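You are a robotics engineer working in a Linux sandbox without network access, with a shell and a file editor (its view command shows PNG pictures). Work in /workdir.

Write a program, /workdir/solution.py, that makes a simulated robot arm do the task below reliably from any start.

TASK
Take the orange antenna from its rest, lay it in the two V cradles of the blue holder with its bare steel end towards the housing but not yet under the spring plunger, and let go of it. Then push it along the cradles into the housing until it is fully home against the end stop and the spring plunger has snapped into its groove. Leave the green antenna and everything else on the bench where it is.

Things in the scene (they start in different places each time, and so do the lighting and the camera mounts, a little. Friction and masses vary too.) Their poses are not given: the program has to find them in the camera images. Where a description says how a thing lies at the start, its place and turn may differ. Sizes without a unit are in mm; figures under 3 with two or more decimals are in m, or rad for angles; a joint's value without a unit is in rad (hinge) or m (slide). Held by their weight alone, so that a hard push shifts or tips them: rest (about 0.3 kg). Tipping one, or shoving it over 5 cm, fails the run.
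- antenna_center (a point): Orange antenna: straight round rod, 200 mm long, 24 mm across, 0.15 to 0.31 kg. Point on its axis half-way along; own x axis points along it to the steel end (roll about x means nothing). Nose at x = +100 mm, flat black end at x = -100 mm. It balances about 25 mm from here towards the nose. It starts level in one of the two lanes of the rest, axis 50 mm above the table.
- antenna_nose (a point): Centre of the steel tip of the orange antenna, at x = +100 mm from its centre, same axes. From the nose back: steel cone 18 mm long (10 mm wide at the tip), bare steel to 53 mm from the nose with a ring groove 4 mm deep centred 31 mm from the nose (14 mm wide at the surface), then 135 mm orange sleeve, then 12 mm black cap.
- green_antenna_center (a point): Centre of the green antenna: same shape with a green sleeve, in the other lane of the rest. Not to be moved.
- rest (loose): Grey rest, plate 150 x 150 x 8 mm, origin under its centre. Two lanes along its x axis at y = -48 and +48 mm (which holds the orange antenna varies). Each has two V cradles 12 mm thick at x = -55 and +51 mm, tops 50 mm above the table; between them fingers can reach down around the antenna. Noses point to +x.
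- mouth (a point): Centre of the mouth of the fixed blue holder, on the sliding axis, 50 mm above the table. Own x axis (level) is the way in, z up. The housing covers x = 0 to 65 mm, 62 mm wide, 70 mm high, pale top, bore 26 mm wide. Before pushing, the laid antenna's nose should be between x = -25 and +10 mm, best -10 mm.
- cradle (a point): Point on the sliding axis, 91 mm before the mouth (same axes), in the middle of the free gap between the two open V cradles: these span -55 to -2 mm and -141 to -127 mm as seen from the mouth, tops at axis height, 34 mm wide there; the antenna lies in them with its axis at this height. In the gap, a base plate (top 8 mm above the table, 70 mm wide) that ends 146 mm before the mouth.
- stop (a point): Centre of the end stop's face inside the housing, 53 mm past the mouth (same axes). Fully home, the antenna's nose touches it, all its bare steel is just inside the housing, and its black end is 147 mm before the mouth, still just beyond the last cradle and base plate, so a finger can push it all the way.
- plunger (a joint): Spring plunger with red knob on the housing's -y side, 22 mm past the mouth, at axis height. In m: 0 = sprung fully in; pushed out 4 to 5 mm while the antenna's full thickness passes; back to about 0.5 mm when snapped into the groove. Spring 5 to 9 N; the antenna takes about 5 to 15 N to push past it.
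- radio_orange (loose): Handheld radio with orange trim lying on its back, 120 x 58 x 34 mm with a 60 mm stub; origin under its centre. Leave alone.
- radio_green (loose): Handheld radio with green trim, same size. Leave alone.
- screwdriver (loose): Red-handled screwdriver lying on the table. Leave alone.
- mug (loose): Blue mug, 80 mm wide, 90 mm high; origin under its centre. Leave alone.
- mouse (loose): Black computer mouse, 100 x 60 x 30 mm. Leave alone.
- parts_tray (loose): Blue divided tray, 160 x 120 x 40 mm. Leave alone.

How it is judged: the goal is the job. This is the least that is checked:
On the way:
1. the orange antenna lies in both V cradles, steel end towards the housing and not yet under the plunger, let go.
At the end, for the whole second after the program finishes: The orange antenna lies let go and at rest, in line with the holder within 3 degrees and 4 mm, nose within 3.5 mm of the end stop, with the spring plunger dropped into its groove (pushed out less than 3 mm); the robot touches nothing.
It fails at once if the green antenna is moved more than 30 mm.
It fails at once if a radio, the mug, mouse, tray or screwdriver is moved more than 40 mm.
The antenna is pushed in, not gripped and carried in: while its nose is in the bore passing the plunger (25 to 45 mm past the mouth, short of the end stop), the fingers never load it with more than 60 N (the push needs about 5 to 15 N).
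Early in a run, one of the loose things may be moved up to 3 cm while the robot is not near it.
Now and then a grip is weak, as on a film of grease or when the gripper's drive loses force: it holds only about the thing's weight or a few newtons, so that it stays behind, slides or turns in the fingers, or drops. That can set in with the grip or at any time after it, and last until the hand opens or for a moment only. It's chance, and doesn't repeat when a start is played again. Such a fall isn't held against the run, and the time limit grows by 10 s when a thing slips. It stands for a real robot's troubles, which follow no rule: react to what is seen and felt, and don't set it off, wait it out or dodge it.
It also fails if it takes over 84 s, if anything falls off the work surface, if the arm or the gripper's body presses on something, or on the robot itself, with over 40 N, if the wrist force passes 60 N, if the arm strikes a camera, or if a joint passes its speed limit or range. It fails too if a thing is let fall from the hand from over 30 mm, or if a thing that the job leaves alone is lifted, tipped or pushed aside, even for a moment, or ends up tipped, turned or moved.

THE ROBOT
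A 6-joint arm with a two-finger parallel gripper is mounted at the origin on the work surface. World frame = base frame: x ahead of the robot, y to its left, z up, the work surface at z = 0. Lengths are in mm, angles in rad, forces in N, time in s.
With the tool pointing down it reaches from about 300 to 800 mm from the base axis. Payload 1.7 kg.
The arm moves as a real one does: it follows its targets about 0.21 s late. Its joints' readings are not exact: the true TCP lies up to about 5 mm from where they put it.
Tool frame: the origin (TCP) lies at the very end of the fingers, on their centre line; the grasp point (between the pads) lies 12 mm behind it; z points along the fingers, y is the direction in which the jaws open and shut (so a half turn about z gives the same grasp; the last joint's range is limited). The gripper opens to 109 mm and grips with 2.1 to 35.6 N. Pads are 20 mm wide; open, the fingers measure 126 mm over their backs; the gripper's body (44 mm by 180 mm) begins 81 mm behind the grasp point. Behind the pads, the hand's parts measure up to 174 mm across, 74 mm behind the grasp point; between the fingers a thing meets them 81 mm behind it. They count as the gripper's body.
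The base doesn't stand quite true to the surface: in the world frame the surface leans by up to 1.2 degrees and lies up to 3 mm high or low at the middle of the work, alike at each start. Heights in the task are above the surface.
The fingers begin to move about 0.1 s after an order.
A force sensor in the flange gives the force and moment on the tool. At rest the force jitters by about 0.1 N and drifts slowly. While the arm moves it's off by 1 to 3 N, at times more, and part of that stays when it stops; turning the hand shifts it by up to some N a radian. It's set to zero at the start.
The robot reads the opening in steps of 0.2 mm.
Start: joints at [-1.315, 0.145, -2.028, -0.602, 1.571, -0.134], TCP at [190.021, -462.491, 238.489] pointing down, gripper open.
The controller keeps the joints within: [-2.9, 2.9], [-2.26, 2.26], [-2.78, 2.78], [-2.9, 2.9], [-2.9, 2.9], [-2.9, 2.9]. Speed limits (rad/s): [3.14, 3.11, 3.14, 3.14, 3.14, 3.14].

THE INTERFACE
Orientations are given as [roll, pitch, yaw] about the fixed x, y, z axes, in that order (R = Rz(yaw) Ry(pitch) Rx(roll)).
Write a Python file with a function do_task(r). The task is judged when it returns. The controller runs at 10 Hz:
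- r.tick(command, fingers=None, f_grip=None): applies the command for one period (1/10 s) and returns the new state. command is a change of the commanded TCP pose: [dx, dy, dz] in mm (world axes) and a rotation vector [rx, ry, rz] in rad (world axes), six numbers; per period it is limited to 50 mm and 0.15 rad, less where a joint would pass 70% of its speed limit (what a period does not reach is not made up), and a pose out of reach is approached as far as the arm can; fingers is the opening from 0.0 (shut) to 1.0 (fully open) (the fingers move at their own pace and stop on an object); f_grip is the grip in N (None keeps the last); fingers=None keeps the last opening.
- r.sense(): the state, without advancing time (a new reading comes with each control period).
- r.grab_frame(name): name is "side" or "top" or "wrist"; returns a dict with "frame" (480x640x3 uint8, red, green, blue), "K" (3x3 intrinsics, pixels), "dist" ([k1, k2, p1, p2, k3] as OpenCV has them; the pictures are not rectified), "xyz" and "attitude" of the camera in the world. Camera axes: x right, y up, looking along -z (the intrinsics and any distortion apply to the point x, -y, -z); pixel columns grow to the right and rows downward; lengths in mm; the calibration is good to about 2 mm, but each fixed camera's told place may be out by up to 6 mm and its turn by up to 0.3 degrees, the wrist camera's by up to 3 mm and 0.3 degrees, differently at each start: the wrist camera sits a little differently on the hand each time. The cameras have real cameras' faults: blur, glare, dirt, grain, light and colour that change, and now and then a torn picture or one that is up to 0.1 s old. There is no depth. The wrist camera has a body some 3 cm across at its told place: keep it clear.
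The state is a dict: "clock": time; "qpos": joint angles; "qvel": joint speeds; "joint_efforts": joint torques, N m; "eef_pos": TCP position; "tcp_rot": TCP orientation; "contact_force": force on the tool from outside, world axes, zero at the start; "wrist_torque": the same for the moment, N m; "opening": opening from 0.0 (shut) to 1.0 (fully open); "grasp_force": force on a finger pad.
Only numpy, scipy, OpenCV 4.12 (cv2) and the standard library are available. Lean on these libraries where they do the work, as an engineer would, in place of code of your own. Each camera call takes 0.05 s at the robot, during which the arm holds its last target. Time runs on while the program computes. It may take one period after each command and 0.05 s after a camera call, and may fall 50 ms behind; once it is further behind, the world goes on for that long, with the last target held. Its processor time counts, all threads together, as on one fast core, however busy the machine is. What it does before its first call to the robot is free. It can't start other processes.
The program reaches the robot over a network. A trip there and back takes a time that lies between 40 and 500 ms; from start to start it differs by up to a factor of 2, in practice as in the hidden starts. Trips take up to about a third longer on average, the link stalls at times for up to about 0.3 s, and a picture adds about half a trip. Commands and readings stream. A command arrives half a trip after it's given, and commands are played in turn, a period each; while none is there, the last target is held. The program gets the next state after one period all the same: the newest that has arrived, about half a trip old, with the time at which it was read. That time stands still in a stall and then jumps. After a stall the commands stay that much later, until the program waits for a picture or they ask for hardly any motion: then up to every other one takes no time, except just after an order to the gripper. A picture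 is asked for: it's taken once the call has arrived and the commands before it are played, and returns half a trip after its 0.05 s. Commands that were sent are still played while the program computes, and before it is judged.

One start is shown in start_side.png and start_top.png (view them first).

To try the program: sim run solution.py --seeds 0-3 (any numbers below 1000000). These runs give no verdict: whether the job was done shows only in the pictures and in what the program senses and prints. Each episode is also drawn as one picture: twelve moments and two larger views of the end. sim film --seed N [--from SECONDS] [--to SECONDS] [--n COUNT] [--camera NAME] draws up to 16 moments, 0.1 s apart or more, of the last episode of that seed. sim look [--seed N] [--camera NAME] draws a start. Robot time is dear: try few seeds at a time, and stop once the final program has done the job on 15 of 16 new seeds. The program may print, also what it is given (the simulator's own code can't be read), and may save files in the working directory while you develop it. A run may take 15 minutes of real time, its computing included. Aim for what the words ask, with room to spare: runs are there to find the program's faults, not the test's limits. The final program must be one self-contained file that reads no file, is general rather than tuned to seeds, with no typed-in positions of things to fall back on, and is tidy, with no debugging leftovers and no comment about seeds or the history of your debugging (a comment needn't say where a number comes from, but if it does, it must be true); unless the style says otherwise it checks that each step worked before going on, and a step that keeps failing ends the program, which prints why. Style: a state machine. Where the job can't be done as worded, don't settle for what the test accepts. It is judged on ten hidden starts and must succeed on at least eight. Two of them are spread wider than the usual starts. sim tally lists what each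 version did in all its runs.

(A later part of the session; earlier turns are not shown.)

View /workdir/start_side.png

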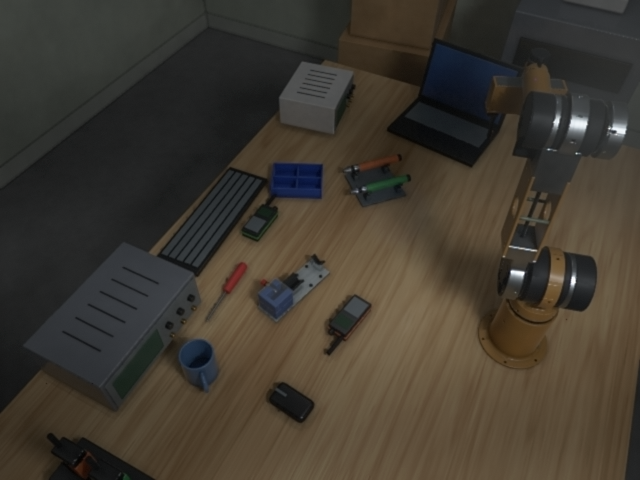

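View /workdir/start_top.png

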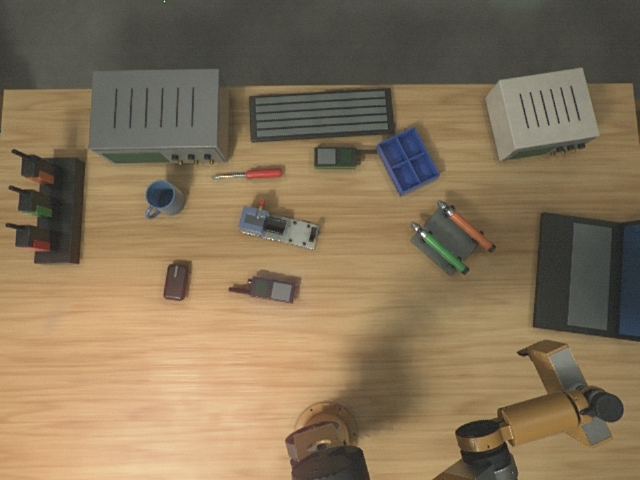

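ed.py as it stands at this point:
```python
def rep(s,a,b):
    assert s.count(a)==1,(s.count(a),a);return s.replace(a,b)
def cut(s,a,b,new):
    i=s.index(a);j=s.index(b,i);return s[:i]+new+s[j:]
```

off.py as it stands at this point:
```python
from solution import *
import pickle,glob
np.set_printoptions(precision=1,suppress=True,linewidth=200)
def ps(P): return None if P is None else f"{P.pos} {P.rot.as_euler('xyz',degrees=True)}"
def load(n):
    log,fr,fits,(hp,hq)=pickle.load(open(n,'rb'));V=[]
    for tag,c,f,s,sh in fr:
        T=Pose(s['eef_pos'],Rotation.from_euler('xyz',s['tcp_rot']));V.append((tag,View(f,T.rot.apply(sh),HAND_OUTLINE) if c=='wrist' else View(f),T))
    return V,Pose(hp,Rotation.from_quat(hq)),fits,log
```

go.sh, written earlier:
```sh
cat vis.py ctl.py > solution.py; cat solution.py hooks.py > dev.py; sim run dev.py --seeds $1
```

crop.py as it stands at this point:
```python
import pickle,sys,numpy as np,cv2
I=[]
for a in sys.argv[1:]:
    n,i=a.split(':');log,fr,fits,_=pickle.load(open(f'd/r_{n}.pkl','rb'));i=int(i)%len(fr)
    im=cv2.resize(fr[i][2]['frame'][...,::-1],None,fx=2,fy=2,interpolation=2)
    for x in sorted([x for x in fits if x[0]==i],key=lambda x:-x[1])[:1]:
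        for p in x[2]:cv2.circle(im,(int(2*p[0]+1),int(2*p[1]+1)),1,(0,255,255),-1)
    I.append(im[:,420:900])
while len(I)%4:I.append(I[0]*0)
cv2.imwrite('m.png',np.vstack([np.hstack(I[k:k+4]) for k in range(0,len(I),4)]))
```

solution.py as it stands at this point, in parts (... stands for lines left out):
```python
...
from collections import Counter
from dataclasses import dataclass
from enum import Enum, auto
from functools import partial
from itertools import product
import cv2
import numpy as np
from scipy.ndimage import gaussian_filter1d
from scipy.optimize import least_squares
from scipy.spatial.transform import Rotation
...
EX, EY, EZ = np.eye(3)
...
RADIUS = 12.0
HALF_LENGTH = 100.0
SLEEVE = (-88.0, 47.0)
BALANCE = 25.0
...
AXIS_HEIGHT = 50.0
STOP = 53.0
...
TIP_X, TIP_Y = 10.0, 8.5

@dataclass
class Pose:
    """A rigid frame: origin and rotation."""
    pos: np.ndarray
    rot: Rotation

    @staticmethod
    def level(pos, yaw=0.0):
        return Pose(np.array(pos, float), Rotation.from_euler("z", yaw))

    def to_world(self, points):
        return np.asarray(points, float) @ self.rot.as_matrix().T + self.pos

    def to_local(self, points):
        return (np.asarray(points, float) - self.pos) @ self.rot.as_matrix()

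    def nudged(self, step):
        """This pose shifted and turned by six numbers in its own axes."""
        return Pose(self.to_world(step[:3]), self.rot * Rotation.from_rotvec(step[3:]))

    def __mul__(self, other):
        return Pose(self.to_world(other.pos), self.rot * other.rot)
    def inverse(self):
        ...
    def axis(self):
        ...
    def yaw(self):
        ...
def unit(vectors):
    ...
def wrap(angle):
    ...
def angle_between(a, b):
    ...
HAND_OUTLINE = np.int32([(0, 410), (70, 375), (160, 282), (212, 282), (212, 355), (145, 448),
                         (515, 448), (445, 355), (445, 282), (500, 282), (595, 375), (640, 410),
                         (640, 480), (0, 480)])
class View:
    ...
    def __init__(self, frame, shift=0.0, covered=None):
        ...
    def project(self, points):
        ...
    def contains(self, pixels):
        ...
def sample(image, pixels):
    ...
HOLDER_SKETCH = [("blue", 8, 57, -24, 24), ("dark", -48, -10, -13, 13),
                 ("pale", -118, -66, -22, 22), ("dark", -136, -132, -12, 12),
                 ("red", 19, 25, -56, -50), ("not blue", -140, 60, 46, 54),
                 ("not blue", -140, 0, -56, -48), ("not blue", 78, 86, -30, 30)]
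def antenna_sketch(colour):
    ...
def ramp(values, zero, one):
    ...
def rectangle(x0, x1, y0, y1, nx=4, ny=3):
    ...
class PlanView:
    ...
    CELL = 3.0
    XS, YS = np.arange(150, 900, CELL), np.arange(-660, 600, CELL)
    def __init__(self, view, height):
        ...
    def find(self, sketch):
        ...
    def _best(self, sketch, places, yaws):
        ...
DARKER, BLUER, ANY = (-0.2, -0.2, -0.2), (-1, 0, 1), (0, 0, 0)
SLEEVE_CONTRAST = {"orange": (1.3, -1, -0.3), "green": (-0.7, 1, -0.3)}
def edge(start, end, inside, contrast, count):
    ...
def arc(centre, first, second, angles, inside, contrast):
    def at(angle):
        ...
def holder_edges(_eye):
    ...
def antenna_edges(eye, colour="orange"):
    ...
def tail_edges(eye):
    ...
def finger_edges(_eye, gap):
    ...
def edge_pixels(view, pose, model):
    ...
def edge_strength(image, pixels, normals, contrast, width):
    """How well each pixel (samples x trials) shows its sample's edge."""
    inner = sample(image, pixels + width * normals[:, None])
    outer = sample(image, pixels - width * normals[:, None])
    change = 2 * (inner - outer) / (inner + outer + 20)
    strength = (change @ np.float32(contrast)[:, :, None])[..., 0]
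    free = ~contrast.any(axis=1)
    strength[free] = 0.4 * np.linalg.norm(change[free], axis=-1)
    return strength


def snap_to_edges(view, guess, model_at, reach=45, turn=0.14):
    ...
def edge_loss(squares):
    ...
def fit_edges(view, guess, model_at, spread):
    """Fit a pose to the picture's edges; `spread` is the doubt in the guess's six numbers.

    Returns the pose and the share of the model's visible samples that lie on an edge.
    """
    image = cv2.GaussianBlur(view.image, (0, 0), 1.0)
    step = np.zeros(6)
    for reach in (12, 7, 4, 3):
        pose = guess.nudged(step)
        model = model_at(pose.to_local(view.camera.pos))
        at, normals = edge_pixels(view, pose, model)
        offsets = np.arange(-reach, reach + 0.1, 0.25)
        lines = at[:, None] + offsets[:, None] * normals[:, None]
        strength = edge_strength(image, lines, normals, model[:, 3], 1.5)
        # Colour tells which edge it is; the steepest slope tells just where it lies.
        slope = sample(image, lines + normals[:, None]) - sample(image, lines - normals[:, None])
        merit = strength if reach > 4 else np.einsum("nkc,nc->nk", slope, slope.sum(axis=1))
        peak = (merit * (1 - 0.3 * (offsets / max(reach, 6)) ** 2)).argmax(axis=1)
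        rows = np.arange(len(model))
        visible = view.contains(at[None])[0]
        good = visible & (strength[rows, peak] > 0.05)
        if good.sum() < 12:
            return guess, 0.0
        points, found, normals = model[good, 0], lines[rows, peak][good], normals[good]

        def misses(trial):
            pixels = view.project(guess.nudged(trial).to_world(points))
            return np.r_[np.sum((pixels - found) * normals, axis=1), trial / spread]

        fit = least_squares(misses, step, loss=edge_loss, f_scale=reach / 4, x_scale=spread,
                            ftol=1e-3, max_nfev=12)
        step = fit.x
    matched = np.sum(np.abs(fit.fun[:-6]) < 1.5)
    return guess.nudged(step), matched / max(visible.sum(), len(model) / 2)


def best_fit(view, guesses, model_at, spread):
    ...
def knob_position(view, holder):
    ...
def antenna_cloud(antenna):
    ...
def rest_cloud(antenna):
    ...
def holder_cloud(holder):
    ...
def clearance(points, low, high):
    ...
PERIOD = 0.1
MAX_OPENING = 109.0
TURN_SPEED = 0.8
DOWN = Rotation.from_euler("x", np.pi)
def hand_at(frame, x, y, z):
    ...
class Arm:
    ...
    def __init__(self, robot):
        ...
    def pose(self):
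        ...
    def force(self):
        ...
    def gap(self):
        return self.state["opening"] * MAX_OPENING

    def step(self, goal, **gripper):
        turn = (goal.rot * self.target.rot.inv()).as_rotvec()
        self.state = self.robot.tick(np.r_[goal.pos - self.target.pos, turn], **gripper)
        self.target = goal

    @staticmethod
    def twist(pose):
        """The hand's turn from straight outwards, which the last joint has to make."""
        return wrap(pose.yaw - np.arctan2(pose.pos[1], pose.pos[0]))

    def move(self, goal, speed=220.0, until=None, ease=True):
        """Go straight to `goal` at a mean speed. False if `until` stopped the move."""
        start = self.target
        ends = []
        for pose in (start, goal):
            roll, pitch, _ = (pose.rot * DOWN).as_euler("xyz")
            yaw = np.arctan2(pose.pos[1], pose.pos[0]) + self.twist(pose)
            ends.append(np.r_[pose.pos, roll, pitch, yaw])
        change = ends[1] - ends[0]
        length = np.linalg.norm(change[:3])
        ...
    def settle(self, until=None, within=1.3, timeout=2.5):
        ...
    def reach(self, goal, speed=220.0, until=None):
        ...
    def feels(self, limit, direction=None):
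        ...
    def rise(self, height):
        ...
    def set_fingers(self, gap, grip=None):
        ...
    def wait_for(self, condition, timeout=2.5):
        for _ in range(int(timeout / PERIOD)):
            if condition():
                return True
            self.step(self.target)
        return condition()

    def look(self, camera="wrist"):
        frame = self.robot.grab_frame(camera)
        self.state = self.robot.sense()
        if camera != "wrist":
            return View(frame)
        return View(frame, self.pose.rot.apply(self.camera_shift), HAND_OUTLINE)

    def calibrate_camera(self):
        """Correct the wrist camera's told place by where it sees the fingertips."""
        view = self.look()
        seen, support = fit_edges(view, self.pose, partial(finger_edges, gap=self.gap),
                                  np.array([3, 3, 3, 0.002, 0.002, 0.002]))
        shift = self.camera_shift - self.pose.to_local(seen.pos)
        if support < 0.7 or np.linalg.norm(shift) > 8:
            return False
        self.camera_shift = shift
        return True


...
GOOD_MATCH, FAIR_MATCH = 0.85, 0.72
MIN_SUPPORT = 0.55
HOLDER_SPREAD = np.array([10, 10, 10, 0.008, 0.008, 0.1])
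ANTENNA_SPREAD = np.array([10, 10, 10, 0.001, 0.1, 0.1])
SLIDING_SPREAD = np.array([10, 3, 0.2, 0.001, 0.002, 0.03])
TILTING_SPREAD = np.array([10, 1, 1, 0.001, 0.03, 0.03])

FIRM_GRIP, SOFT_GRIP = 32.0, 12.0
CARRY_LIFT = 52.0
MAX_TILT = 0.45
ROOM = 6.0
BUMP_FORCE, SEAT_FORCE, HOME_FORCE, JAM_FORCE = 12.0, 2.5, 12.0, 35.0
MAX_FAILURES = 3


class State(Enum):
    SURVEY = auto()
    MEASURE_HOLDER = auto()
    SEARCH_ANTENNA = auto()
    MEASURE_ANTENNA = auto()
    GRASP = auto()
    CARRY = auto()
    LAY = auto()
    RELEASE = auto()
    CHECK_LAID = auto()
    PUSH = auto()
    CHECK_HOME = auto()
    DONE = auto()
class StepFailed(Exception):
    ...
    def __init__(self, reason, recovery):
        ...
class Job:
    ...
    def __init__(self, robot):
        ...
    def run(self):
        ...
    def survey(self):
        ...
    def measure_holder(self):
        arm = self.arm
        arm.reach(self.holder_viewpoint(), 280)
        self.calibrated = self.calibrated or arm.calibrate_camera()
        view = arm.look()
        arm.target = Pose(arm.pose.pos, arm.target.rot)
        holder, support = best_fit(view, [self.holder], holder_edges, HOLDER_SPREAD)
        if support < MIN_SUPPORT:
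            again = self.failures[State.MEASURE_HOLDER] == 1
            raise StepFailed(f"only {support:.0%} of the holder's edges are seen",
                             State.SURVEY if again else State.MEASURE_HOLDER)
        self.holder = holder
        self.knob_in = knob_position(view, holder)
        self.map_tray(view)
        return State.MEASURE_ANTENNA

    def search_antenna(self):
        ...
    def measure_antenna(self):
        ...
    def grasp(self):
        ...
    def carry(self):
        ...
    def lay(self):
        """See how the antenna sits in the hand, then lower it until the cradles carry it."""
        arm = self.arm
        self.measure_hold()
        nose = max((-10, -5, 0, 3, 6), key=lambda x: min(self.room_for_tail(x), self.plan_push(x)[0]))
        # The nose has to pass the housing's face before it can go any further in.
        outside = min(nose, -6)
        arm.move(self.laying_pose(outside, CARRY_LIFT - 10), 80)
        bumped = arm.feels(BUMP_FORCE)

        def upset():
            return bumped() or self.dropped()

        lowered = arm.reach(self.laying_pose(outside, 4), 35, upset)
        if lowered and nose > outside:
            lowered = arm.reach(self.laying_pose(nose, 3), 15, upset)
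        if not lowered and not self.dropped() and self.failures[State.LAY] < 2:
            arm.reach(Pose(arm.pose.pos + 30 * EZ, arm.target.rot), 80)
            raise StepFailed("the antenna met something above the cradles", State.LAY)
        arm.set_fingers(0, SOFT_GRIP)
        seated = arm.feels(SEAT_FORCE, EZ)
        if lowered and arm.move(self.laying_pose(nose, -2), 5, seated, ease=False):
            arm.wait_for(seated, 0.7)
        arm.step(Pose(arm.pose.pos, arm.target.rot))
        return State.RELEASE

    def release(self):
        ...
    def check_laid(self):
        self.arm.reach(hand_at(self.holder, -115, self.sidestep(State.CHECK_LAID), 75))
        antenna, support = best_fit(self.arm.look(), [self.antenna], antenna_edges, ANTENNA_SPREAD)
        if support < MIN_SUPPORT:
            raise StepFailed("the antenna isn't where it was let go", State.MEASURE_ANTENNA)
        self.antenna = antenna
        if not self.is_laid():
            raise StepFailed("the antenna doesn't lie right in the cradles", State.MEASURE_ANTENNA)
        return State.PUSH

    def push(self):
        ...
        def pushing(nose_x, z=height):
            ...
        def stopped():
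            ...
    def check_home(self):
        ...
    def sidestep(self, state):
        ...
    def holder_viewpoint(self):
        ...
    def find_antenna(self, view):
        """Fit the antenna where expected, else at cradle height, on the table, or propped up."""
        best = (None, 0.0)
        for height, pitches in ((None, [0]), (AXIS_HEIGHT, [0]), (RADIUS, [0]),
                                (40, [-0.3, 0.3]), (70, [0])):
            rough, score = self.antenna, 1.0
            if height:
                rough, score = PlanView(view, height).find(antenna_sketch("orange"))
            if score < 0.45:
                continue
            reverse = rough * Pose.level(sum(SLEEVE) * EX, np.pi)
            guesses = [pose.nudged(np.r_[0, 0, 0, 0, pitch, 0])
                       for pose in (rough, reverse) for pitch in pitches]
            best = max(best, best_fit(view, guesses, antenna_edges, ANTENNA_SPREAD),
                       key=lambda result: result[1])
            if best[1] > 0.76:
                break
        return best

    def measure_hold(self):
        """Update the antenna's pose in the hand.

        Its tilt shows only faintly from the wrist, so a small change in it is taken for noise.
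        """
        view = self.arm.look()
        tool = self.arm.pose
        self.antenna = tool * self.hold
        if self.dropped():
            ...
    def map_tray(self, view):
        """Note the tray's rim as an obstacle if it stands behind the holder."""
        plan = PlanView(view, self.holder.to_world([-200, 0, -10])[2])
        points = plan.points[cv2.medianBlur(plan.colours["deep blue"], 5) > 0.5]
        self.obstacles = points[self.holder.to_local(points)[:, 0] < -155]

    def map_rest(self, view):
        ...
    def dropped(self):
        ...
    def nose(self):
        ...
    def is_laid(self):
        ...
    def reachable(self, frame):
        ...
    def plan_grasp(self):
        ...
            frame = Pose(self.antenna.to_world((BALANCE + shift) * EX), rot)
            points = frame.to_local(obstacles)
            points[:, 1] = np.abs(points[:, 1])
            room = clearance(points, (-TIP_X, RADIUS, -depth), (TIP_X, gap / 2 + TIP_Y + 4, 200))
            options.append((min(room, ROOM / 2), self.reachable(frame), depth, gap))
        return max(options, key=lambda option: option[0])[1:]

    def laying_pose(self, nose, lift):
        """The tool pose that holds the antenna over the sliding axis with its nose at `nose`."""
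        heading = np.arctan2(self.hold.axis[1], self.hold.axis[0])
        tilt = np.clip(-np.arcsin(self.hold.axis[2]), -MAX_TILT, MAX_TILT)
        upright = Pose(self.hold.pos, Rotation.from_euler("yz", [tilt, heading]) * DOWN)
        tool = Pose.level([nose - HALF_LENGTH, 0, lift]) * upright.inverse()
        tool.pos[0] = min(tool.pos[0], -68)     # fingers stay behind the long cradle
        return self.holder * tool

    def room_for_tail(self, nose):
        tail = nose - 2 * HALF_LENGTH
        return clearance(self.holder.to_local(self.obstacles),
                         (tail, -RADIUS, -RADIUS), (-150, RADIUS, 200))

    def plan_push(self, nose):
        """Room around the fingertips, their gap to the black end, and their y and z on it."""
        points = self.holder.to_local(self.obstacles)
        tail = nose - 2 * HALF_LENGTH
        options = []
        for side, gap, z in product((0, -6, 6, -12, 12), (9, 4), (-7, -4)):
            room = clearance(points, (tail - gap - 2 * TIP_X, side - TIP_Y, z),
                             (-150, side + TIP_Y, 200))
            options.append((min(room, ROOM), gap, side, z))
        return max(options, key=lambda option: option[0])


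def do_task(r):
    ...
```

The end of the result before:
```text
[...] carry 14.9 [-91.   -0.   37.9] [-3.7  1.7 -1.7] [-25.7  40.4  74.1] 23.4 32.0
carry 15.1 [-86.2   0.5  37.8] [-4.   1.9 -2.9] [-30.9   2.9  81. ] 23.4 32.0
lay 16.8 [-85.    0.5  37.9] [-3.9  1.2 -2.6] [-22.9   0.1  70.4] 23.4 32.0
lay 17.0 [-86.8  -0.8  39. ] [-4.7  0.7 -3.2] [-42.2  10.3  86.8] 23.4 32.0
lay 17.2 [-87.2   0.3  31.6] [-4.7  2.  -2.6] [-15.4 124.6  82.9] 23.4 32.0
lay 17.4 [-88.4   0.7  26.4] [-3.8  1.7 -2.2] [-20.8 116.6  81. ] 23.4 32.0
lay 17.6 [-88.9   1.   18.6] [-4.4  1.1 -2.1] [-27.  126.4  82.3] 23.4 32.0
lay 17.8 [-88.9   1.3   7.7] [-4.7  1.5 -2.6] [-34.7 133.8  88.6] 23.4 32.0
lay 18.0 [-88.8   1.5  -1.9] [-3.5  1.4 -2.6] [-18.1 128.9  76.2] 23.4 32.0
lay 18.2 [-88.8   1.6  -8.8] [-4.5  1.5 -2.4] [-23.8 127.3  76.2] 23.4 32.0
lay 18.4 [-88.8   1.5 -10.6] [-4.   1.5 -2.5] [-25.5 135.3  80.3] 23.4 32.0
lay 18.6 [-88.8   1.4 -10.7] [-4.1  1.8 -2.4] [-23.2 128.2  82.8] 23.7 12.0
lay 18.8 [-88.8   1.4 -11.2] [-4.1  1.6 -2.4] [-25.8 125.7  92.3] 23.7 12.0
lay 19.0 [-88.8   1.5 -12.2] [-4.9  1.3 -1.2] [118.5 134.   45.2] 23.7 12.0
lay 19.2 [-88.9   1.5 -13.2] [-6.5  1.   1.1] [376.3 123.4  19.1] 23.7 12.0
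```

```bash
cd /workdir; python3 - <<'E'
from ed import *
s=open('ctl.py').read()
s=rep(s,'def look(self, camera="wrist"):','def look(self, camera="wrist", covered=HAND_OUTLINE):')
s=rep(s,'self.camera_shift), HAND_OUTLINE)','self.camera_shift), covered)')
s=rep(s,'''        view = self.look()
        seen,''','''        view = self.look(covered=None)
        seen,''')
s=rep(s,'''        self.calibrated = self.calibrated or arm.calibrate_camera()
''','''        self.calibrated = self.calibrated or arm.calibrate_camera()
        if not self.calibrated:
            print("The fingertips aren't made out: using the wrist camera's told place.")
''')
s=cut(s,'        nose = max((-10','        if not lowered and not','''        nose = max(LAYING_DEPTHS, key=lambda x: self.room_for_tail(x) + self.plan_push(x)[0])
        # With little room behind the holder the nose goes into the mouth first, tail raised.
        outside = min(nose, -6)
        dip = 0.17 if nose > outside else 0.0
        arm.move(self.laying_pose(outside, CARRY_LIFT - 10), 80)
        bumped = arm.feels(BUMP_FORCE)

        def upset():
            return bumped() or self.dropped()

        lowered = arm.reach(self.laying_pose(outside, 3.5, dip), 35, upset)
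        if lowered and dip:
            lowered = (arm.reach(self.laying_pose(nose, 3, dip), 20, upset)
                       and arm.reach(self.laying_pose(nose, 3), 12, upset))
''')
s=rep(s,"def laying_pose(self, nose, lift):","def laying_pose(self, nose, lift, dip=0.0):")
s=rep(s,'''        tool = Pose.level([nose - HALF_LENGTH, 0, lift]) * upright.inverse()
''','''        tip = Pose(np.array([nose, 0.0, lift]), Rotation.from_euler("y", dip))
        tool = tip * Pose.level(-HALF_LENGTH * EX) * upright.inverse()
''')
s=rep(s,'''        return clearance(self.holder.to_local(self.obstacles),
                         (tail, -RADIUS, -RADIUS), (-150, RADIUS, 200))
''','''        return min(ROOM, clearance(self.holder.to_local(self.obstacles),
                                   (tail, -RADIUS, -RADIUS), (-150, RADIUS, 200)))
''')
s=rep(s,"(0, -6, 6, -12, 12), (9, 4)","(0, -6, 6, -12, 12, -16, 16), (9, 4)")
s=rep(s,"ROOM = 6.0","ROOM = 5.0\nLAYING_DEPTHS = (-10, -6, 0, 4, 7)")
s=rep(s,"32.0, 12.0","32.0, 8.0")
s=cut(s,"        self.arm.reach(hand_at(self.holder, -115","        if support <",'''        self.arm.reach(hand_at(self.holder, -100, self.sidestep(State.CHECK_LAID), 85))
        view = self.arm.look()
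        antenna, support = self.refit_if_seated(
            view, *best_fit(view, [self.antenna], antenna_edges, ANTENNA_SPREAD))
''')
s=rep(s,'''            if best[1] > 0.76:
                break
        return best
''','''            if best[1] > 0.76:
                break
        return self.refit_if_seated(view, *best)

    def refit_if_seated(self, view, antenna, support):
        """Prefer the height and tilt that the cradles give, if the picture agrees with them."""
        x, y, _ = self.holder.to_local(antenna.pos)
        if abs(y) < 5 and -150 < x < 0 and angle_between(antenna.axis, self.holder.axis) < 0.2:
            seated = fit_edges(view, self.holder * Pose.level(x * EX), antenna_edges, SLIDING_SPREAD)
            if seated[1] > support - 0.12:
                return seated
        return antenna, support
''')
open('ctl.py','w').write(s)
E
sh go.sh 120,6,41,0,2,3
```

```text
seed 120: ran (39.06 s, 0.9 s of it while the program computed)
  peaks (forces smoothed over 0.04 s; joint_speed as a share of its limit): {'wrist_N': 15.11, 'joint_speed': 0.26}
  printed:
    0.6 survey [ 0.2  1.4 -1.5] 1.0 m0.99 m0.95
    5.6 measure_holder [616.9  84.9  51.7] [ 0.3 -0.9 95.1] knob 47.25 0.96
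    8.4 measure_antenna [ 567.3 -245.4   45.7] [-0.  -0.1 19.7] 0.8 0.52 0.0 0.82
    12.2 grasp [-25.   0. -14.] [-180.   -0.    0.] 23.4
    15.5 carry 
    15.9 measure_hold [-24.7  -0.1 -13.9] [-180.    -0.     0.1] 0.69 0.81
    21.7 lay 
    23.0 release [-92.9   0.3  -0.7] [ 0.1 -0.1 -0. ]
    24.7 check_laid [-92.9  -0.    0. ] [0.  0.  0.1] 0.6 0.61
    35.5 push (np.float64(2.815438387549989), 9, -16, -7)
    The nose is 0.0 mm from the stop, the plunger 0.8 mm out.
    37.5 check_home [-47.    0.7  -0.1] [0.1 0.  0.6] 0.86 0.5 0.5
    Done after 37.5 s: antenna home, plunger in its groove.
    d/r_616_84.pkl
seed 6: ran (37.73 s, 0.84 s of it while the program computed)
  peaks (forces smoothed over 0.04 s; joint_speed as a share of its limit): {'wrist_N': 14.81, 'joint_speed': 0.25}
  printed:
    0.6 survey [ 0.7 -1.   1.4] 1.0 m0.98 m0.98
    5.6 measure_holder [599.9  83.8  55.2] [ 0.1 -1.5 93.3] knob 46.75 0.99
    8.3 measure_antenna [ 563.  -268.5   48.1] [ 0.  -0.6 25.2] 0.9 0.66 0.0 0.73
    12.0 grasp [-25.    0.  -13.7] [-180.     0.5    0. ] 23.4
    15.0 carry 
    15.4 measure_hold [-24.8  -0.5 -13.7] [-180.     0.5    0.2] 0.75 0.82
    21.3 lay 
    22.5 release [-93.    0.2  -0.6] [ 0.  -0.1  0. ]
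    24.2 check_laid [-93.4  -0.   -0.1] [-0.   0.  -0.1] 0.82 0.81
    34.3 push (np.float64(2.224466427682659), 4, -16, -7)
    The nose is -0.7 mm from the stop, the plunger 0.0 mm out.
    36.2 check_home [-46.3   0.4  -0. ] [-0.  -0.   0.3] 0.91 0.69 0.69
    Done after 36.2 s: antenna home, plunger in its groove.
    d/r_599_83.pkl
seed 41: ran (36.49 s, 0.97 s of it while the program computed)
  peaks (forces smoothed over 0.04 s; joint_speed as a share of its limit): {'wrist_N': 15.1, 'joint_speed': 0.21}
  printed:
    0.4 survey [-0.9 -0.1  1.6] 1.0 m0.86 m0.99
    5.5 measure_holder [660.3  62.5  51.9] [ -0.4  -0.7 101.5] knob 48.0 0.97
    8.3 measure_antenna [ 464.1 -318.6   46.6] [-0.  -0.5 46.2] 0.78 0.6 0.85 0.0
    11.9 grasp [-25.    0.  -13.8] [-180.     0.4    0. ] 23.4
    15.1 carry 
    15.3 measure_hold [-24.5  -0.2 -13.8] [-180.     0.4    0.1] 0.82 0.74
    20.8 lay 
    22.0 release [-92.9   0.3   0.2] [ 0.1 -0.2  0. ]
    23.6 check_laid [-93.5  -0.2  -0. ] [ 0.  -0.  -0.1] 0.78 0.78
    33.3 push (5.0, 9, 0, -4)
    The nose is 0.2 mm from the stop, the plunger 0.8 mm out.
    35.0 check_home [-47.2   0.1  -0.1] [-0. -0. -0.] 0.85 0.61 0.61
    Done after 35.0 s: antenna home, plunger in its groove.
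    d/r_660_62.pkl
seed 0: ran (35.45 s, 1.87 s of it while the program computed)
  peaks (forces smoothed over 0.04 s; joint_speed as a share of its limit): {'wrist_N': 20.41, 'joint_speed': 0.26}
  printed:
    0.9 survey [ 2.3 -1.   0.5] 1.0 m0.62 m0.88 m0.91
    5.0 measure_holder [534.5 142.7  52.6] [ 0.3 -0.7 76.9] knob 47.0 0.99
    7.6 measure_antenna [ 561.3 -251.    45.5] [-0.   0.9 21.9] 0.73 0.48 m0.78 0.73 0.48 m0.72 0.57 0.51 m0.78 0.59 0.71 0.48 0.44 m0.75 0.42 0.35 0.0 0.88
    11.8 grasp [-25.   -0.1 -14.3] [-179.9   -1.    -0. ] 23.4
    14.9 carry 
    15.2 measure_hold [-25.3   0.2 -14.3] [-179.9   -1.    -0.1] 0.8 0.8
    18.8 lay 
    20.0 release [-110.    -0.3   -1.1] [-0.1 -0.1  0. ]
    21.4 check_laid [-110.4   -0.     0.1] [0.  0.  0.1] 0.73 0.77
    32.2 push (5.0, 9, 0, -7)
    The nose is 0.2 mm from the stop, the plunger 0.2 mm out.
    34.0 check_home [-47.2   0.2  -0. ] [-0.  -0.   0.1] 0.89 0.58 0.55
    Done after 34.0 s: antenna home, plunger in its groove.
    d/r_534_142.pkl
seed 2: ran (35.32 s, 0.85 s of it while the program computed)
  peaks (forces smoothed over 0.04 s; joint_speed as a share of its limit): {'wrist_N': 14.49, 'joint_speed': 0.22}
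  printed:
    0.5 survey [ 2.9 -0.4 -0.8] 1.0 m0.97 m0.97
    5.4 measure_holder [589.3  39.7  49. ] [-0.  -0.6 95.2] knob 47.75 0.91
    7.9 measure_antenna [ 458.5 -254.2   47. ] [ 0.  -0.4 44.4] 0.87 0.65 0.92 0.0
    12.0 grasp [-25.    0.4 -14.1] [180.    0.3   0. ] 23.4
    14.7 carry 
    15.1 measure_hold [-25.2   0.  -14.1] [180.    0.3  -0. ] 0.73 0.75
    18.0 lay 
    19.3 release [-109.9   -0.1    2.3] [-0.1 -0.1  0. ]
    20.9 check_laid [-110.7    0.     0.1] [0.  0.1 0.2] 0.78 0.8
    32.0 push (5.0, 9, 0, -7)
    The nose is 0.5 mm from the stop, the plunger 0.2 mm out.
    33.8 check_home [-47.5   0.5  -0. ] [-0.  -0.   0.2] 0.89 0.92 0.92
    Done after 33.8 s: antenna home, plunger in its groove.
    d/r_589_40.pkl
seed 3: ran (35.11 s, 0.88 s of it while the program computed)
  peaks (forces smoothed over 0.04 s; joint_speed as a share of its limit): {'wrist_N': 15.38, 'joint_speed': 0.23}
  printed:
    0.5 survey [ 0.5 -0.1  0.7] 1.0 m0.99 m0.98
    5.3 measure_holder [522.4  31.1  51.1] [ 0.  -0.8 93. ] knob 47.75 0.98
    8.2 measure_antenna [ 394.5 -286.4   47.4] [ 0.  -0.3 14.8] 0.85 0.63 0.0 0.92
    12.0 grasp [-24.9   0.2 -13.9] [-180.     0.2   -0. ] 23.4
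    15.1 carry 
    15.4 measure_hold [-24.6   0.  -14. ] [-180.     0.3    0.1] 0.83 0.81
    18.5 lay 
    19.7 release [-110.    -0.3    1.1] [-0.1 -0.1 -0. ]
    21.2 check_laid [-110.8   -0.1    0.1] [ 0.  0. -0.] 0.8 0.81
    31.8 push (5.0, 9, 0, -7)
    The nose is 0.3 mm from the stop, the plunger 0.8 mm out.
    33.6 check_home [-47.3  -0.2  -0. ] [-0.  -0.   0.2] 0.87 0.55 0.55
    Done after 33.6 s: antenna home, plunger in its groove.
    d/r_522_31.pkl
seed 0 drawn, picture: /workdir/pics/film_19_0.png
seed 2 drawn, picture: /workdir/pics/film_19_2.png
seed 3 drawn, picture: /workdir/pics/film_19_3.png
seed 6 drawn, picture: /workdir/pics/film_19_6.png
seed 41 drawn, picture: /workdir/pics/film_19_41.png
seed 120 drawn, picture: /workdir/pics/film_19_120.png
6 run
```

```bash
cd /workdir; python3 -c "
from off import *
I=[]
for n in('616_84','599_83','660_62','522_31'):
  V,H,fits,log=load(f'd/r_{n}.pkl');col=[]
  for tag in('measure_holder','check_laid','check_home'):
    v=[v[1] for v in V if v[0]==tag][-1];g=H.to_world(rectangle(-270,75,70,-70,640,260)+[0,0,-10 if n=='660_62' else 0]).reshape(640,260,3).transpose(1,0,2);col.append(sample(v.image,v.project(g))[...,::-1].astype('u1'))
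  I.append(np.hstack(col))
  P=H*Pose.level(-47*EX);M=tail_edges(P.to_local(v.camera.pos));at,nn=edge_pixels(v,P,M);o=np.arange(-4,4.1,.25);L=at[:,None]+o[:,None]*nn[:,None];im=cv2.GaussianBlur(v.image,(0,0),1.)
  sl=sample(im,L+nn[:,None])-sample(im,L-nn[:,None]);r=o[np.einsum('nkc,nc->nk',sl,sl.sum(1)).argmax(1)];print(n,*np.split(r,[10,20,42]),sep='\n')
cv2.imwrite('m.png',np.vstack(I))"
```

View /workdir/m.png

```text
616_84
[-0.8 -0.8 -0.8 -2.8 -1.2 -1.2 -0.8 -0.5 -0.8 -0.8]
[ 0.8  0.2  0.2 -0.2 -0.2 -0.2  0.2  0.   0.2  0.2]
[ 0.   0.   0.   0.2  0.2  0.2  0.5  0.5 -0.2 -0.2 -0.2 -0.2 -0.2 -1.8 -1.8 -1.8 -1.8 -1.5 -1.5 -2.2 -2.2 -2.2]
[0.  0.  0.2 0.2 0.5 0.5 0.8 0.8 1.  1.  1.2 0.5 0.8 0.  1.  1.  1.2 1.2 1.5 0.8 1.  1. ]
599_83
[0.5 0.2 0.2 0.2 0.8 0.8 0.5 0.8 0.5 0. ]
[1.2 1.2 1.2 1.2 0.8 0.8 1.2 0.8 1.  1. ]
[ 0.2 -0.5 -1.5  0.5  1.5  0.8  0.8  0.8  0.8  0.8  1.   0.   0.2 -0.8 -0.8 -0.8 -0.5 -0.5 -0.5 -1.2 -1.2 -1.2]
[-0.2  0.   0.   1.2  1.5  1.5  0.8  1.   1.   1.2  0.5  0.8  0.8 -1.2  1.   1.2  1.5  0.8  1.   1.2  1.2  1.5]
660_62
[-0.5 -0.8 -0.5 -0.5 -0.5 -1.  -0.5 -1.  -1.  -0.5]
[ 0.2  0.5 -0.2 -0.2  0.   0.  -0.2  0.   0.8  0.8]
[-0.2 -0.2 -0.5  0.   0.8  0.8  0.   0.   0.   0.2  0.2  0.2  0.2 -0.5 -0.5 -1.2 -1.2 -1.2 -1.  -1.  -1.  -1. ]
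[-0.2 -0.2  0.   0.2  0.2  0.5  0.5  0.8  0.   0.2  0.2  0.5  0.5  0.   0.   0.2  0.2  0.5  0.5  0.   0.   0.2]
522_31
[-4.  -0.5  0.  -0.2 -0.8 -0.5 -2.  -1.8 -1.  -0.5]
[ 0.8  0.2  0.   0.   0.2 -0.5  0.  -0.2  0.  -0.2]
[ 0.2  0.5 -1.5  1.8  1.8  1.8  0.8  1.   1.   1.   1.  -0.8 -0.8 -0.5 -0.5 -0.5 -0.5 -0.2 -0.2 -0.2 -1.  -1. ]
[-1.  -1.   0.   0.2  0.2  0.5 -0.2  0.8  0.2  0.2  0.5  0.5 -0.2 -0.2  0.   0.2  0.2  0.5 -0.2  0.   0.2  3.2]
```

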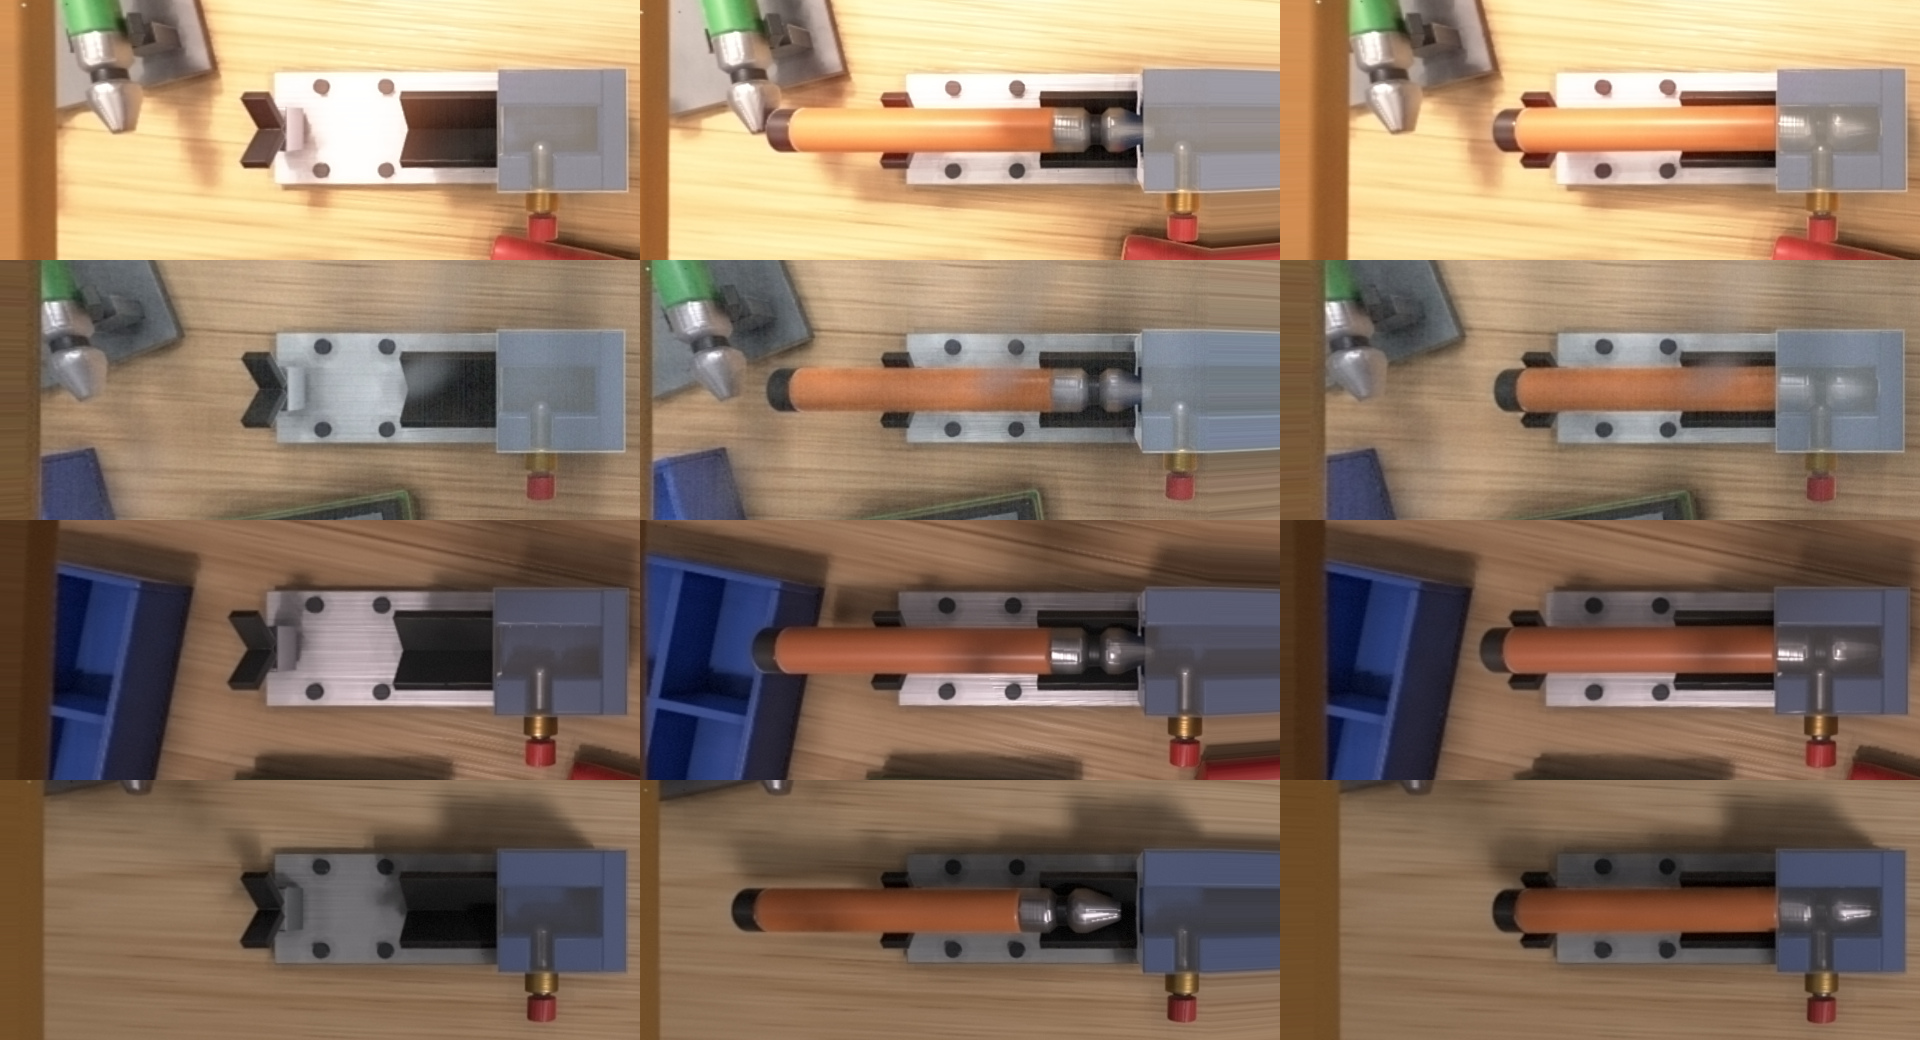

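```bash
cd /workdir; cat > t5.py <<'E'
from off import *
for n in sorted(glob.glob('d/r_*')):
  V,H,fits,_=load(n);o=n
  for tag,m,sp in(('measure_holder',holder_edges,HOLDER_SPREAD),('measure_antenna',antenna_edges,ANTENNA_SPREAD),('lay',antenna_edges,TILTING_SPREAD),('check_laid',antenna_edges,ANTENNA_SPREAD),('check_home',tail_edges,SLIDING_SPREAD)):
    F=[f for f in fits if V[f[0]][0]==tag and len(f[2])>40]
    if not F:continue
    f=F[-1] if tag=='check_home' else F[0];P=Pose(f[3],Rotation.from_quat(f[4]));v=V[f[0]][1];Q,q=best_fit(v,[P.nudged(np.r_[6,5,0,0,0,.05])],m,sp);o+=' | %.2f>%.2f %.1f'%(f[1],q,np.linalg.norm(Q.pos-P.pos))
    if tag=='measure_antenna':o+=' flip %.2f'%best_fit(v,[P*Pose.level(sum(SLEEVE)*EX,np.pi)],m,sp)[1]
  print(o)
E
python3 - <<'E'
from ed import *
s=open('vis.py').read()
s=rep(s,"change = 2 * (inner - outer) / (inner + outer + 20)","change = 3 * (inner - outer) / (inner + outer + image[::8, ::8].mean())")
open('vis.py','w').write(s)
s=open('ctl.py').read()
s=cut(s,"        plan = PlanView(view, self.holder.to_world([-200","        self.obstacles = points",'''        table = self.holder.to_world([-200, 0, -AXIS_HEIGHT])[2]
        foot, rim = PlanView(view, table + 5), PlanView(view, table + 40)
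        blue = np.minimum(foot.colours["deep blue"], rim.colours["deep blue"])
        points = rim.points[cv2.medianBlur(blue, 5) > 0.3]
''')
open('ctl.py','w').write(s)
E
cat vis.py ctl.py > solution.py; python3 t5.py; python3 -c "
from off import *
for n in sorted(glob.glob('d/r_*')):
  V,H,fits,_=load(n);j=Job.__new__(Job);j.holder=H;j.map_tray([v[1] for v in V if v[0]=='measure_holder'][-1]);g=H.to_local(j.obstacles);print(n,len(g),g[abs(g[:,1])<13,0].max(initial=-999))"
```

```text
d/r_516_17.pkl | 0.99>0.99 0.6 | 0.71>0.80 0.3 flip 0.68 | 0.73>0.81 0.9 | 0.83>0.84 0.1 | 0.70>0.78 0.1
d/r_522_31.pkl | 0.98>0.96 0.4 | 0.85>0.94 0.1 flip 0.68 | 0.83>0.87 0.7 | 0.80>0.92 0.2 | 0.55>0.88 0.1
d/r_531_175.pkl | 0.99>0.98 0.6 | 0.83>0.91 0.3 flip 0.70 | 0.42>0.77 1.7 | 0.80>0.88 0.4 | 0.67>0.98 0.1
d/r_534_142.pkl | 0.99>0.99 0.5 | 0.73>0.86 0.7 flip 0.60 | 0.80>0.87 0.5 | 0.73>0.80 0.1 | 0.55>0.86 0.4
d/r_584_264.pkl | 0.92>0.92 0.0 | 0.73>0.91 0.3 flip 0.61 | 0.84>0.81 0.7 | 0.81>0.86 0.2 | 0.61>0.94 0.3
d/r_589_40.pkl | 0.91>0.96 2.0 | 0.87>0.92 0.0 flip 0.69 | 0.73>0.72 0.9 | 0.78>0.83 0.0 | 0.92>1.00 0.1
d/r_593_258.pkl | 0.96>0.99 0.7 | 0.83>0.92 0.2 flip 0.64 | 0.82>0.84 0.2 | 0.85>0.90 0.0 | 0.69>1.00 0.1
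d/r_599_83.pkl | 0.99>0.99 0.6 | 0.90>0.91 0.2 flip 0.68 | 0.75>0.82 0.8 | 0.82>0.78 10.8 | 0.69>0.95 0.2
d/r_601_83.pkl | 0.99>0.99 0.7 | 0.93>0.95 0.1 flip 0.69 | 0.82>0.87 0.6 | 0.76>0.86 0.1 | 0.73>1.00 0.1
d/r_608_256.pkl | 0.96>0.96 0.1 | 0.88>0.94 0.3 flip 0.67 | 0.86>0.92 0.3 | 0.87>0.91 0.1 | 0.56>0.70 1.2
d/r_615_84.pkl | 0.96>0.96 0.4 | 0.78>0.77 0.2 flip 0.52 | 0.62>0.62 0.0 | 0.74>0.77 0.1 | 0.50>0.55 0.3
d/r_616_84.pkl | 0.96>0.96 0.6 | 0.80>0.78 0.5 flip 0.55 | 0.69>0.81 0.2 | 0.60>0.61 0.2 | 0.50>0.53 0.3
d/r_620_191.pkl | 0.99>0.99 0.5 | 0.79>0.87 0.0 flip 0.63 | 0.70>0.81 0.5 | 0.90>0.94 0.2 | 0.72>0.91 0.2
d/r_660_62.pkl | 0.97>0.97 0.4 | 0.78>0.86 0.2 flip 0.71 | 0.82>0.82 0.3 | 0.78>0.87 0.3 | 0.61>0.89 0.3
d/r_516_17.pkl 87 -999.0
d/r_522_31.pkl 0 -999.0
d/r_531_175.pkl 0 -999.0
d/r_534_142.pkl 0 -999.0
d/r_584_264.pkl 0 -999.0
d/r_589_40.pkl 0 -999.0
d/r_593_258.pkl 0 -999.0
d/r_599_83.pkl 0 -999.0
d/r_601_83.pkl 0 -999.0
d/r_608_256.pkl 0 -999.0
d/r_615_84.pkl 0 -999.0
d/r_616_84.pkl 0 -999.0
d/r_620_191.pkl 0 -999.0
d/r_660_62.pkl 313 -199.53203364897598
```

```bash
cd /workdir; python3 - <<'E'
from ed import *
s=open('ctl.py').read()
s=cut(s,"            reverse = rough *","            if best[1] > 0.76",'''            best = max(best, self.fit_either_way(view, rough, pitches), key=lambda fit: fit[1])
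''')
s=rep(s,"    def refit_if_seated",'''    @staticmethod
    def fit_either_way(view, rough, pitches=(0,)):
        """Fit the antenna as guessed, or end for end if that is clearly better."""
        forward, reverse = (
            best_fit(view, [pose.nudged(np.r_[0, 0, 0, 0, pitch, 0]) for pitch in pitches],
                     antenna_edges, ANTENNA_SPREAD)
            for pose in (rough, rough * Pose.level(sum(SLEEVE) * EX, np.pi)))
        return reverse if reverse[1] > forward[1] + 0.05 else forward

    def refit_if_seated''')
s=rep(s,'''self.refit_if_seated(
            view, *best_fit(view, [self.antenna], antenna_edges, ANTENNA_SPREAD))''',"self.refit_if_seated(view, *self.fit_either_way(view, self.antenna))")
s=rep(s,"        best = (None, 0.0)\n","        best = (self.antenna, 0.0)\n")
open('ctl.py','w').write(s)
E
cat > inj.sh <<'E'
cat vis.py ctl.py > solution.py; cat solution.py hooks.py > inj.py; cat >> inj.py <<X
N=[0]
def INJECT(s,k):
    if s.tag=='$2' or N[0]:
        N[0]+=1
        if N[0]==$3: print('INJECT',s.job.arm.state['clock']);return $4
        if N[0]==$3+${5:-4} and s.tag=='$2': return dict(fingers=0,f_grip=32)
    return k
X
sim run inj.py --seeds $1
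E
sh inj.sh 7 carry 22 "dict(fingers=.3)"; sh inj.sh 10 carry 12 "dict(fingers=.3)"; sh inj.sh 12 carry 5 "dict(f_grip=2.1)" 60
```

```text
seed 7: ran (47.37 s, 1.53 s of it while the program computed)
  peaks (forces smoothed over 0.04 s; joint_speed as a share of its limit): {'wrist_N': 20.82, 'joint_speed': 0.26}
  printed:
    0.4 survey [0.8 0.6 0.1] 1.0 m1.00 m0.97
    4.9 measure_holder [587.5 168.   53.5] [ 0.2 -0.7 76.3] knob 47.25 0.99
    8.2 measure_antenna [ 467.8 -472.4   42.8] [ 0.   0.2 30.6] 0.95 0.69 0.0 0.93
    12.1 grasp [-25.    0.1 -14.1] [-180.    -0.3   -0. ] 23.4
    INJECT 14.1417
    15.2 carry 
    15.2 s: CARRY failed: the antenna slipped out of the fingers
    17.8 search_antenna [ 424.5 -187.2   30. ] [ 0.   0.  43.5] m0.89
    20.7 measure_antenna [ 420.2 -191.8    9.8] [ 0.   0.  44.4] 0.69 0.42 m0.90 0.61 0.43 m0.96 0.87 0.67 0.86
    24.1 grasp [-25.  -0.  -8.] [-180.    -0.2   -0. ] 23.4
    27.6 carry 
    27.9 measure_hold [-24.7  -0.1  -8.1] [-180.    -0.1    0.4] 0.81 0.89
    31.1 lay 
    32.2 release [-109.9   -0.1   -0.8] [-0.1 -0.1  0. ]
    33.5 check_laid [-109.9   -0.1    0.1] [0. 0. 0.] 0.87 0.74 0.89
    44.0 push (5.0, 9, 0, -7)
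    The nose is 0.1 mm from the stop, the plunger 1.0 mm out.
    45.9 check_home [-47.1   0.2  -0. ] [-0.  -0.   0.2] 0.9 0.84 0.84
    Done after 45.9 s: antenna home, plunger in its groove.
    d/r_587_167.pkl
seed 7 drawn, picture: /workdir/pics/film_20_7.png
1 run
seed 10: ran (47.95 s, 1.18 s of it while the program computed)
  peaks (forces smoothed over 0.04 s; joint_speed as a share of its limit): {'wrist_N': 17.67, 'joint_speed': 0.26}
  printed:
    0.6 survey [ 2.4  1.8 -1.9] 1.0 m0.99 m0.96
    5.5 measure_holder [423.  167.8  53. ] [ 0.1 -0.7 92.7] knob 46.75 0.98
    8.3 measure_antenna [ 431.5 -295.2   46.8] [-0.   0.  32.7] 0.94 0.66 0.0 0.94
    12.2 grasp [-25.   -0.1 -14. ] [-180.    -0.1   -0. ] 23.4
    INJECT 13.3083
    14.3 carry 
    14.3 s: CARRY failed: the antenna slipped out of the fingers
    17.1 search_antenna [ 426.1 -304.6   30. ] [ 0.   0.  31.5] m0.96
    19.7 measure_antenna [ 435.6 -292.7   46.6] [-0.   0.1 32.7] 0.91 0.65 0.9
    23.5 grasp [-24.9   0.3 -14.2] [180.   -0.2  -0. ] 23.4
    27.4 carry 
    27.7 measure_hold [-25.    0.  -14.3] [-180.    -0.2   -0.3] 0.82 0.94
    31.1 lay 
    32.2 release [-110.    -0.1    0.7] [-0.1 -0.1  0. ]
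    33.9 check_laid [-110.3   -0.     0.1] [0. 0. 0.] 0.89 0.77 0.9
    44.6 push (5.0, 9, 0, -7)
    The nose is 0.6 mm from the stop, the plunger 0.8 mm out.
    46.4 check_home [-47.6   0.7  -0. ] [-0.  -0.   0.4] 0.89 0.88 0.88
    Done after 46.4 s: antenna home, plunger in its groove.
    d/r_423_167.pkl
seed 10 drawn, picture: /workdir/pics/film_21_10.png
1 run
seed 12: ran (35.9 s, 1.97 s of it while the program computed)
  peaks (forces smoothed over 0.04 s; joint_speed as a share of its limit): {'wrist_N': 18.11, 'joint_speed': 0.24}
  printed:
    0.6 survey [-0.3  0.3  1.1] 1.0 m0.99 m0.93
    5.3 measure_holder [639.5 136.3  54. ] [ 0.3 -0.7 79.1] knob 47.0 0.92
    8.1 measure_antenna [ 536.2 -283.3   46.1] [-0.   0.9 21.8] 0.92 0.64 0.86 0.0
    11.8 grasp [-25.    0.  -14.4] [-180.   -1.   -0.] 23.4
    INJECT 12.2
    15.1 carry 
    15.5 measure_hold [-31.1  -7.2 -11.5] [179.7  13.1   7.6] 0.35 0.37 0.25 0.46 0.45 0.33 0.37 0.26 0.29 0.31 0.33 0.45 0.17 0.31 0.23 0.16 0.31
    19.1 lay 
    20.3 release [-109.9    0.     3.7] [-0.3 -0.1  0. ]
    21.9 check_laid [-105.6   -0.1   -0.1] [ 0. -0. -0.] 0.91 0.7 0.9
    32.4 push (5.0, 9, 0, -7)
    The nose is 0.5 mm from the stop, the plunger 0.8 mm out.
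    34.4 check_home [-47.5   0.1  -0. ] [-0.  -0.   0.5] 0.85 0.91 0.89
    Done after 34.4 s: antenna home, plunger in its groove.
    d/r_639_136.pkl
seed 12 drawn, picture: /workdir/pics/film_22_12.png
1 run
```

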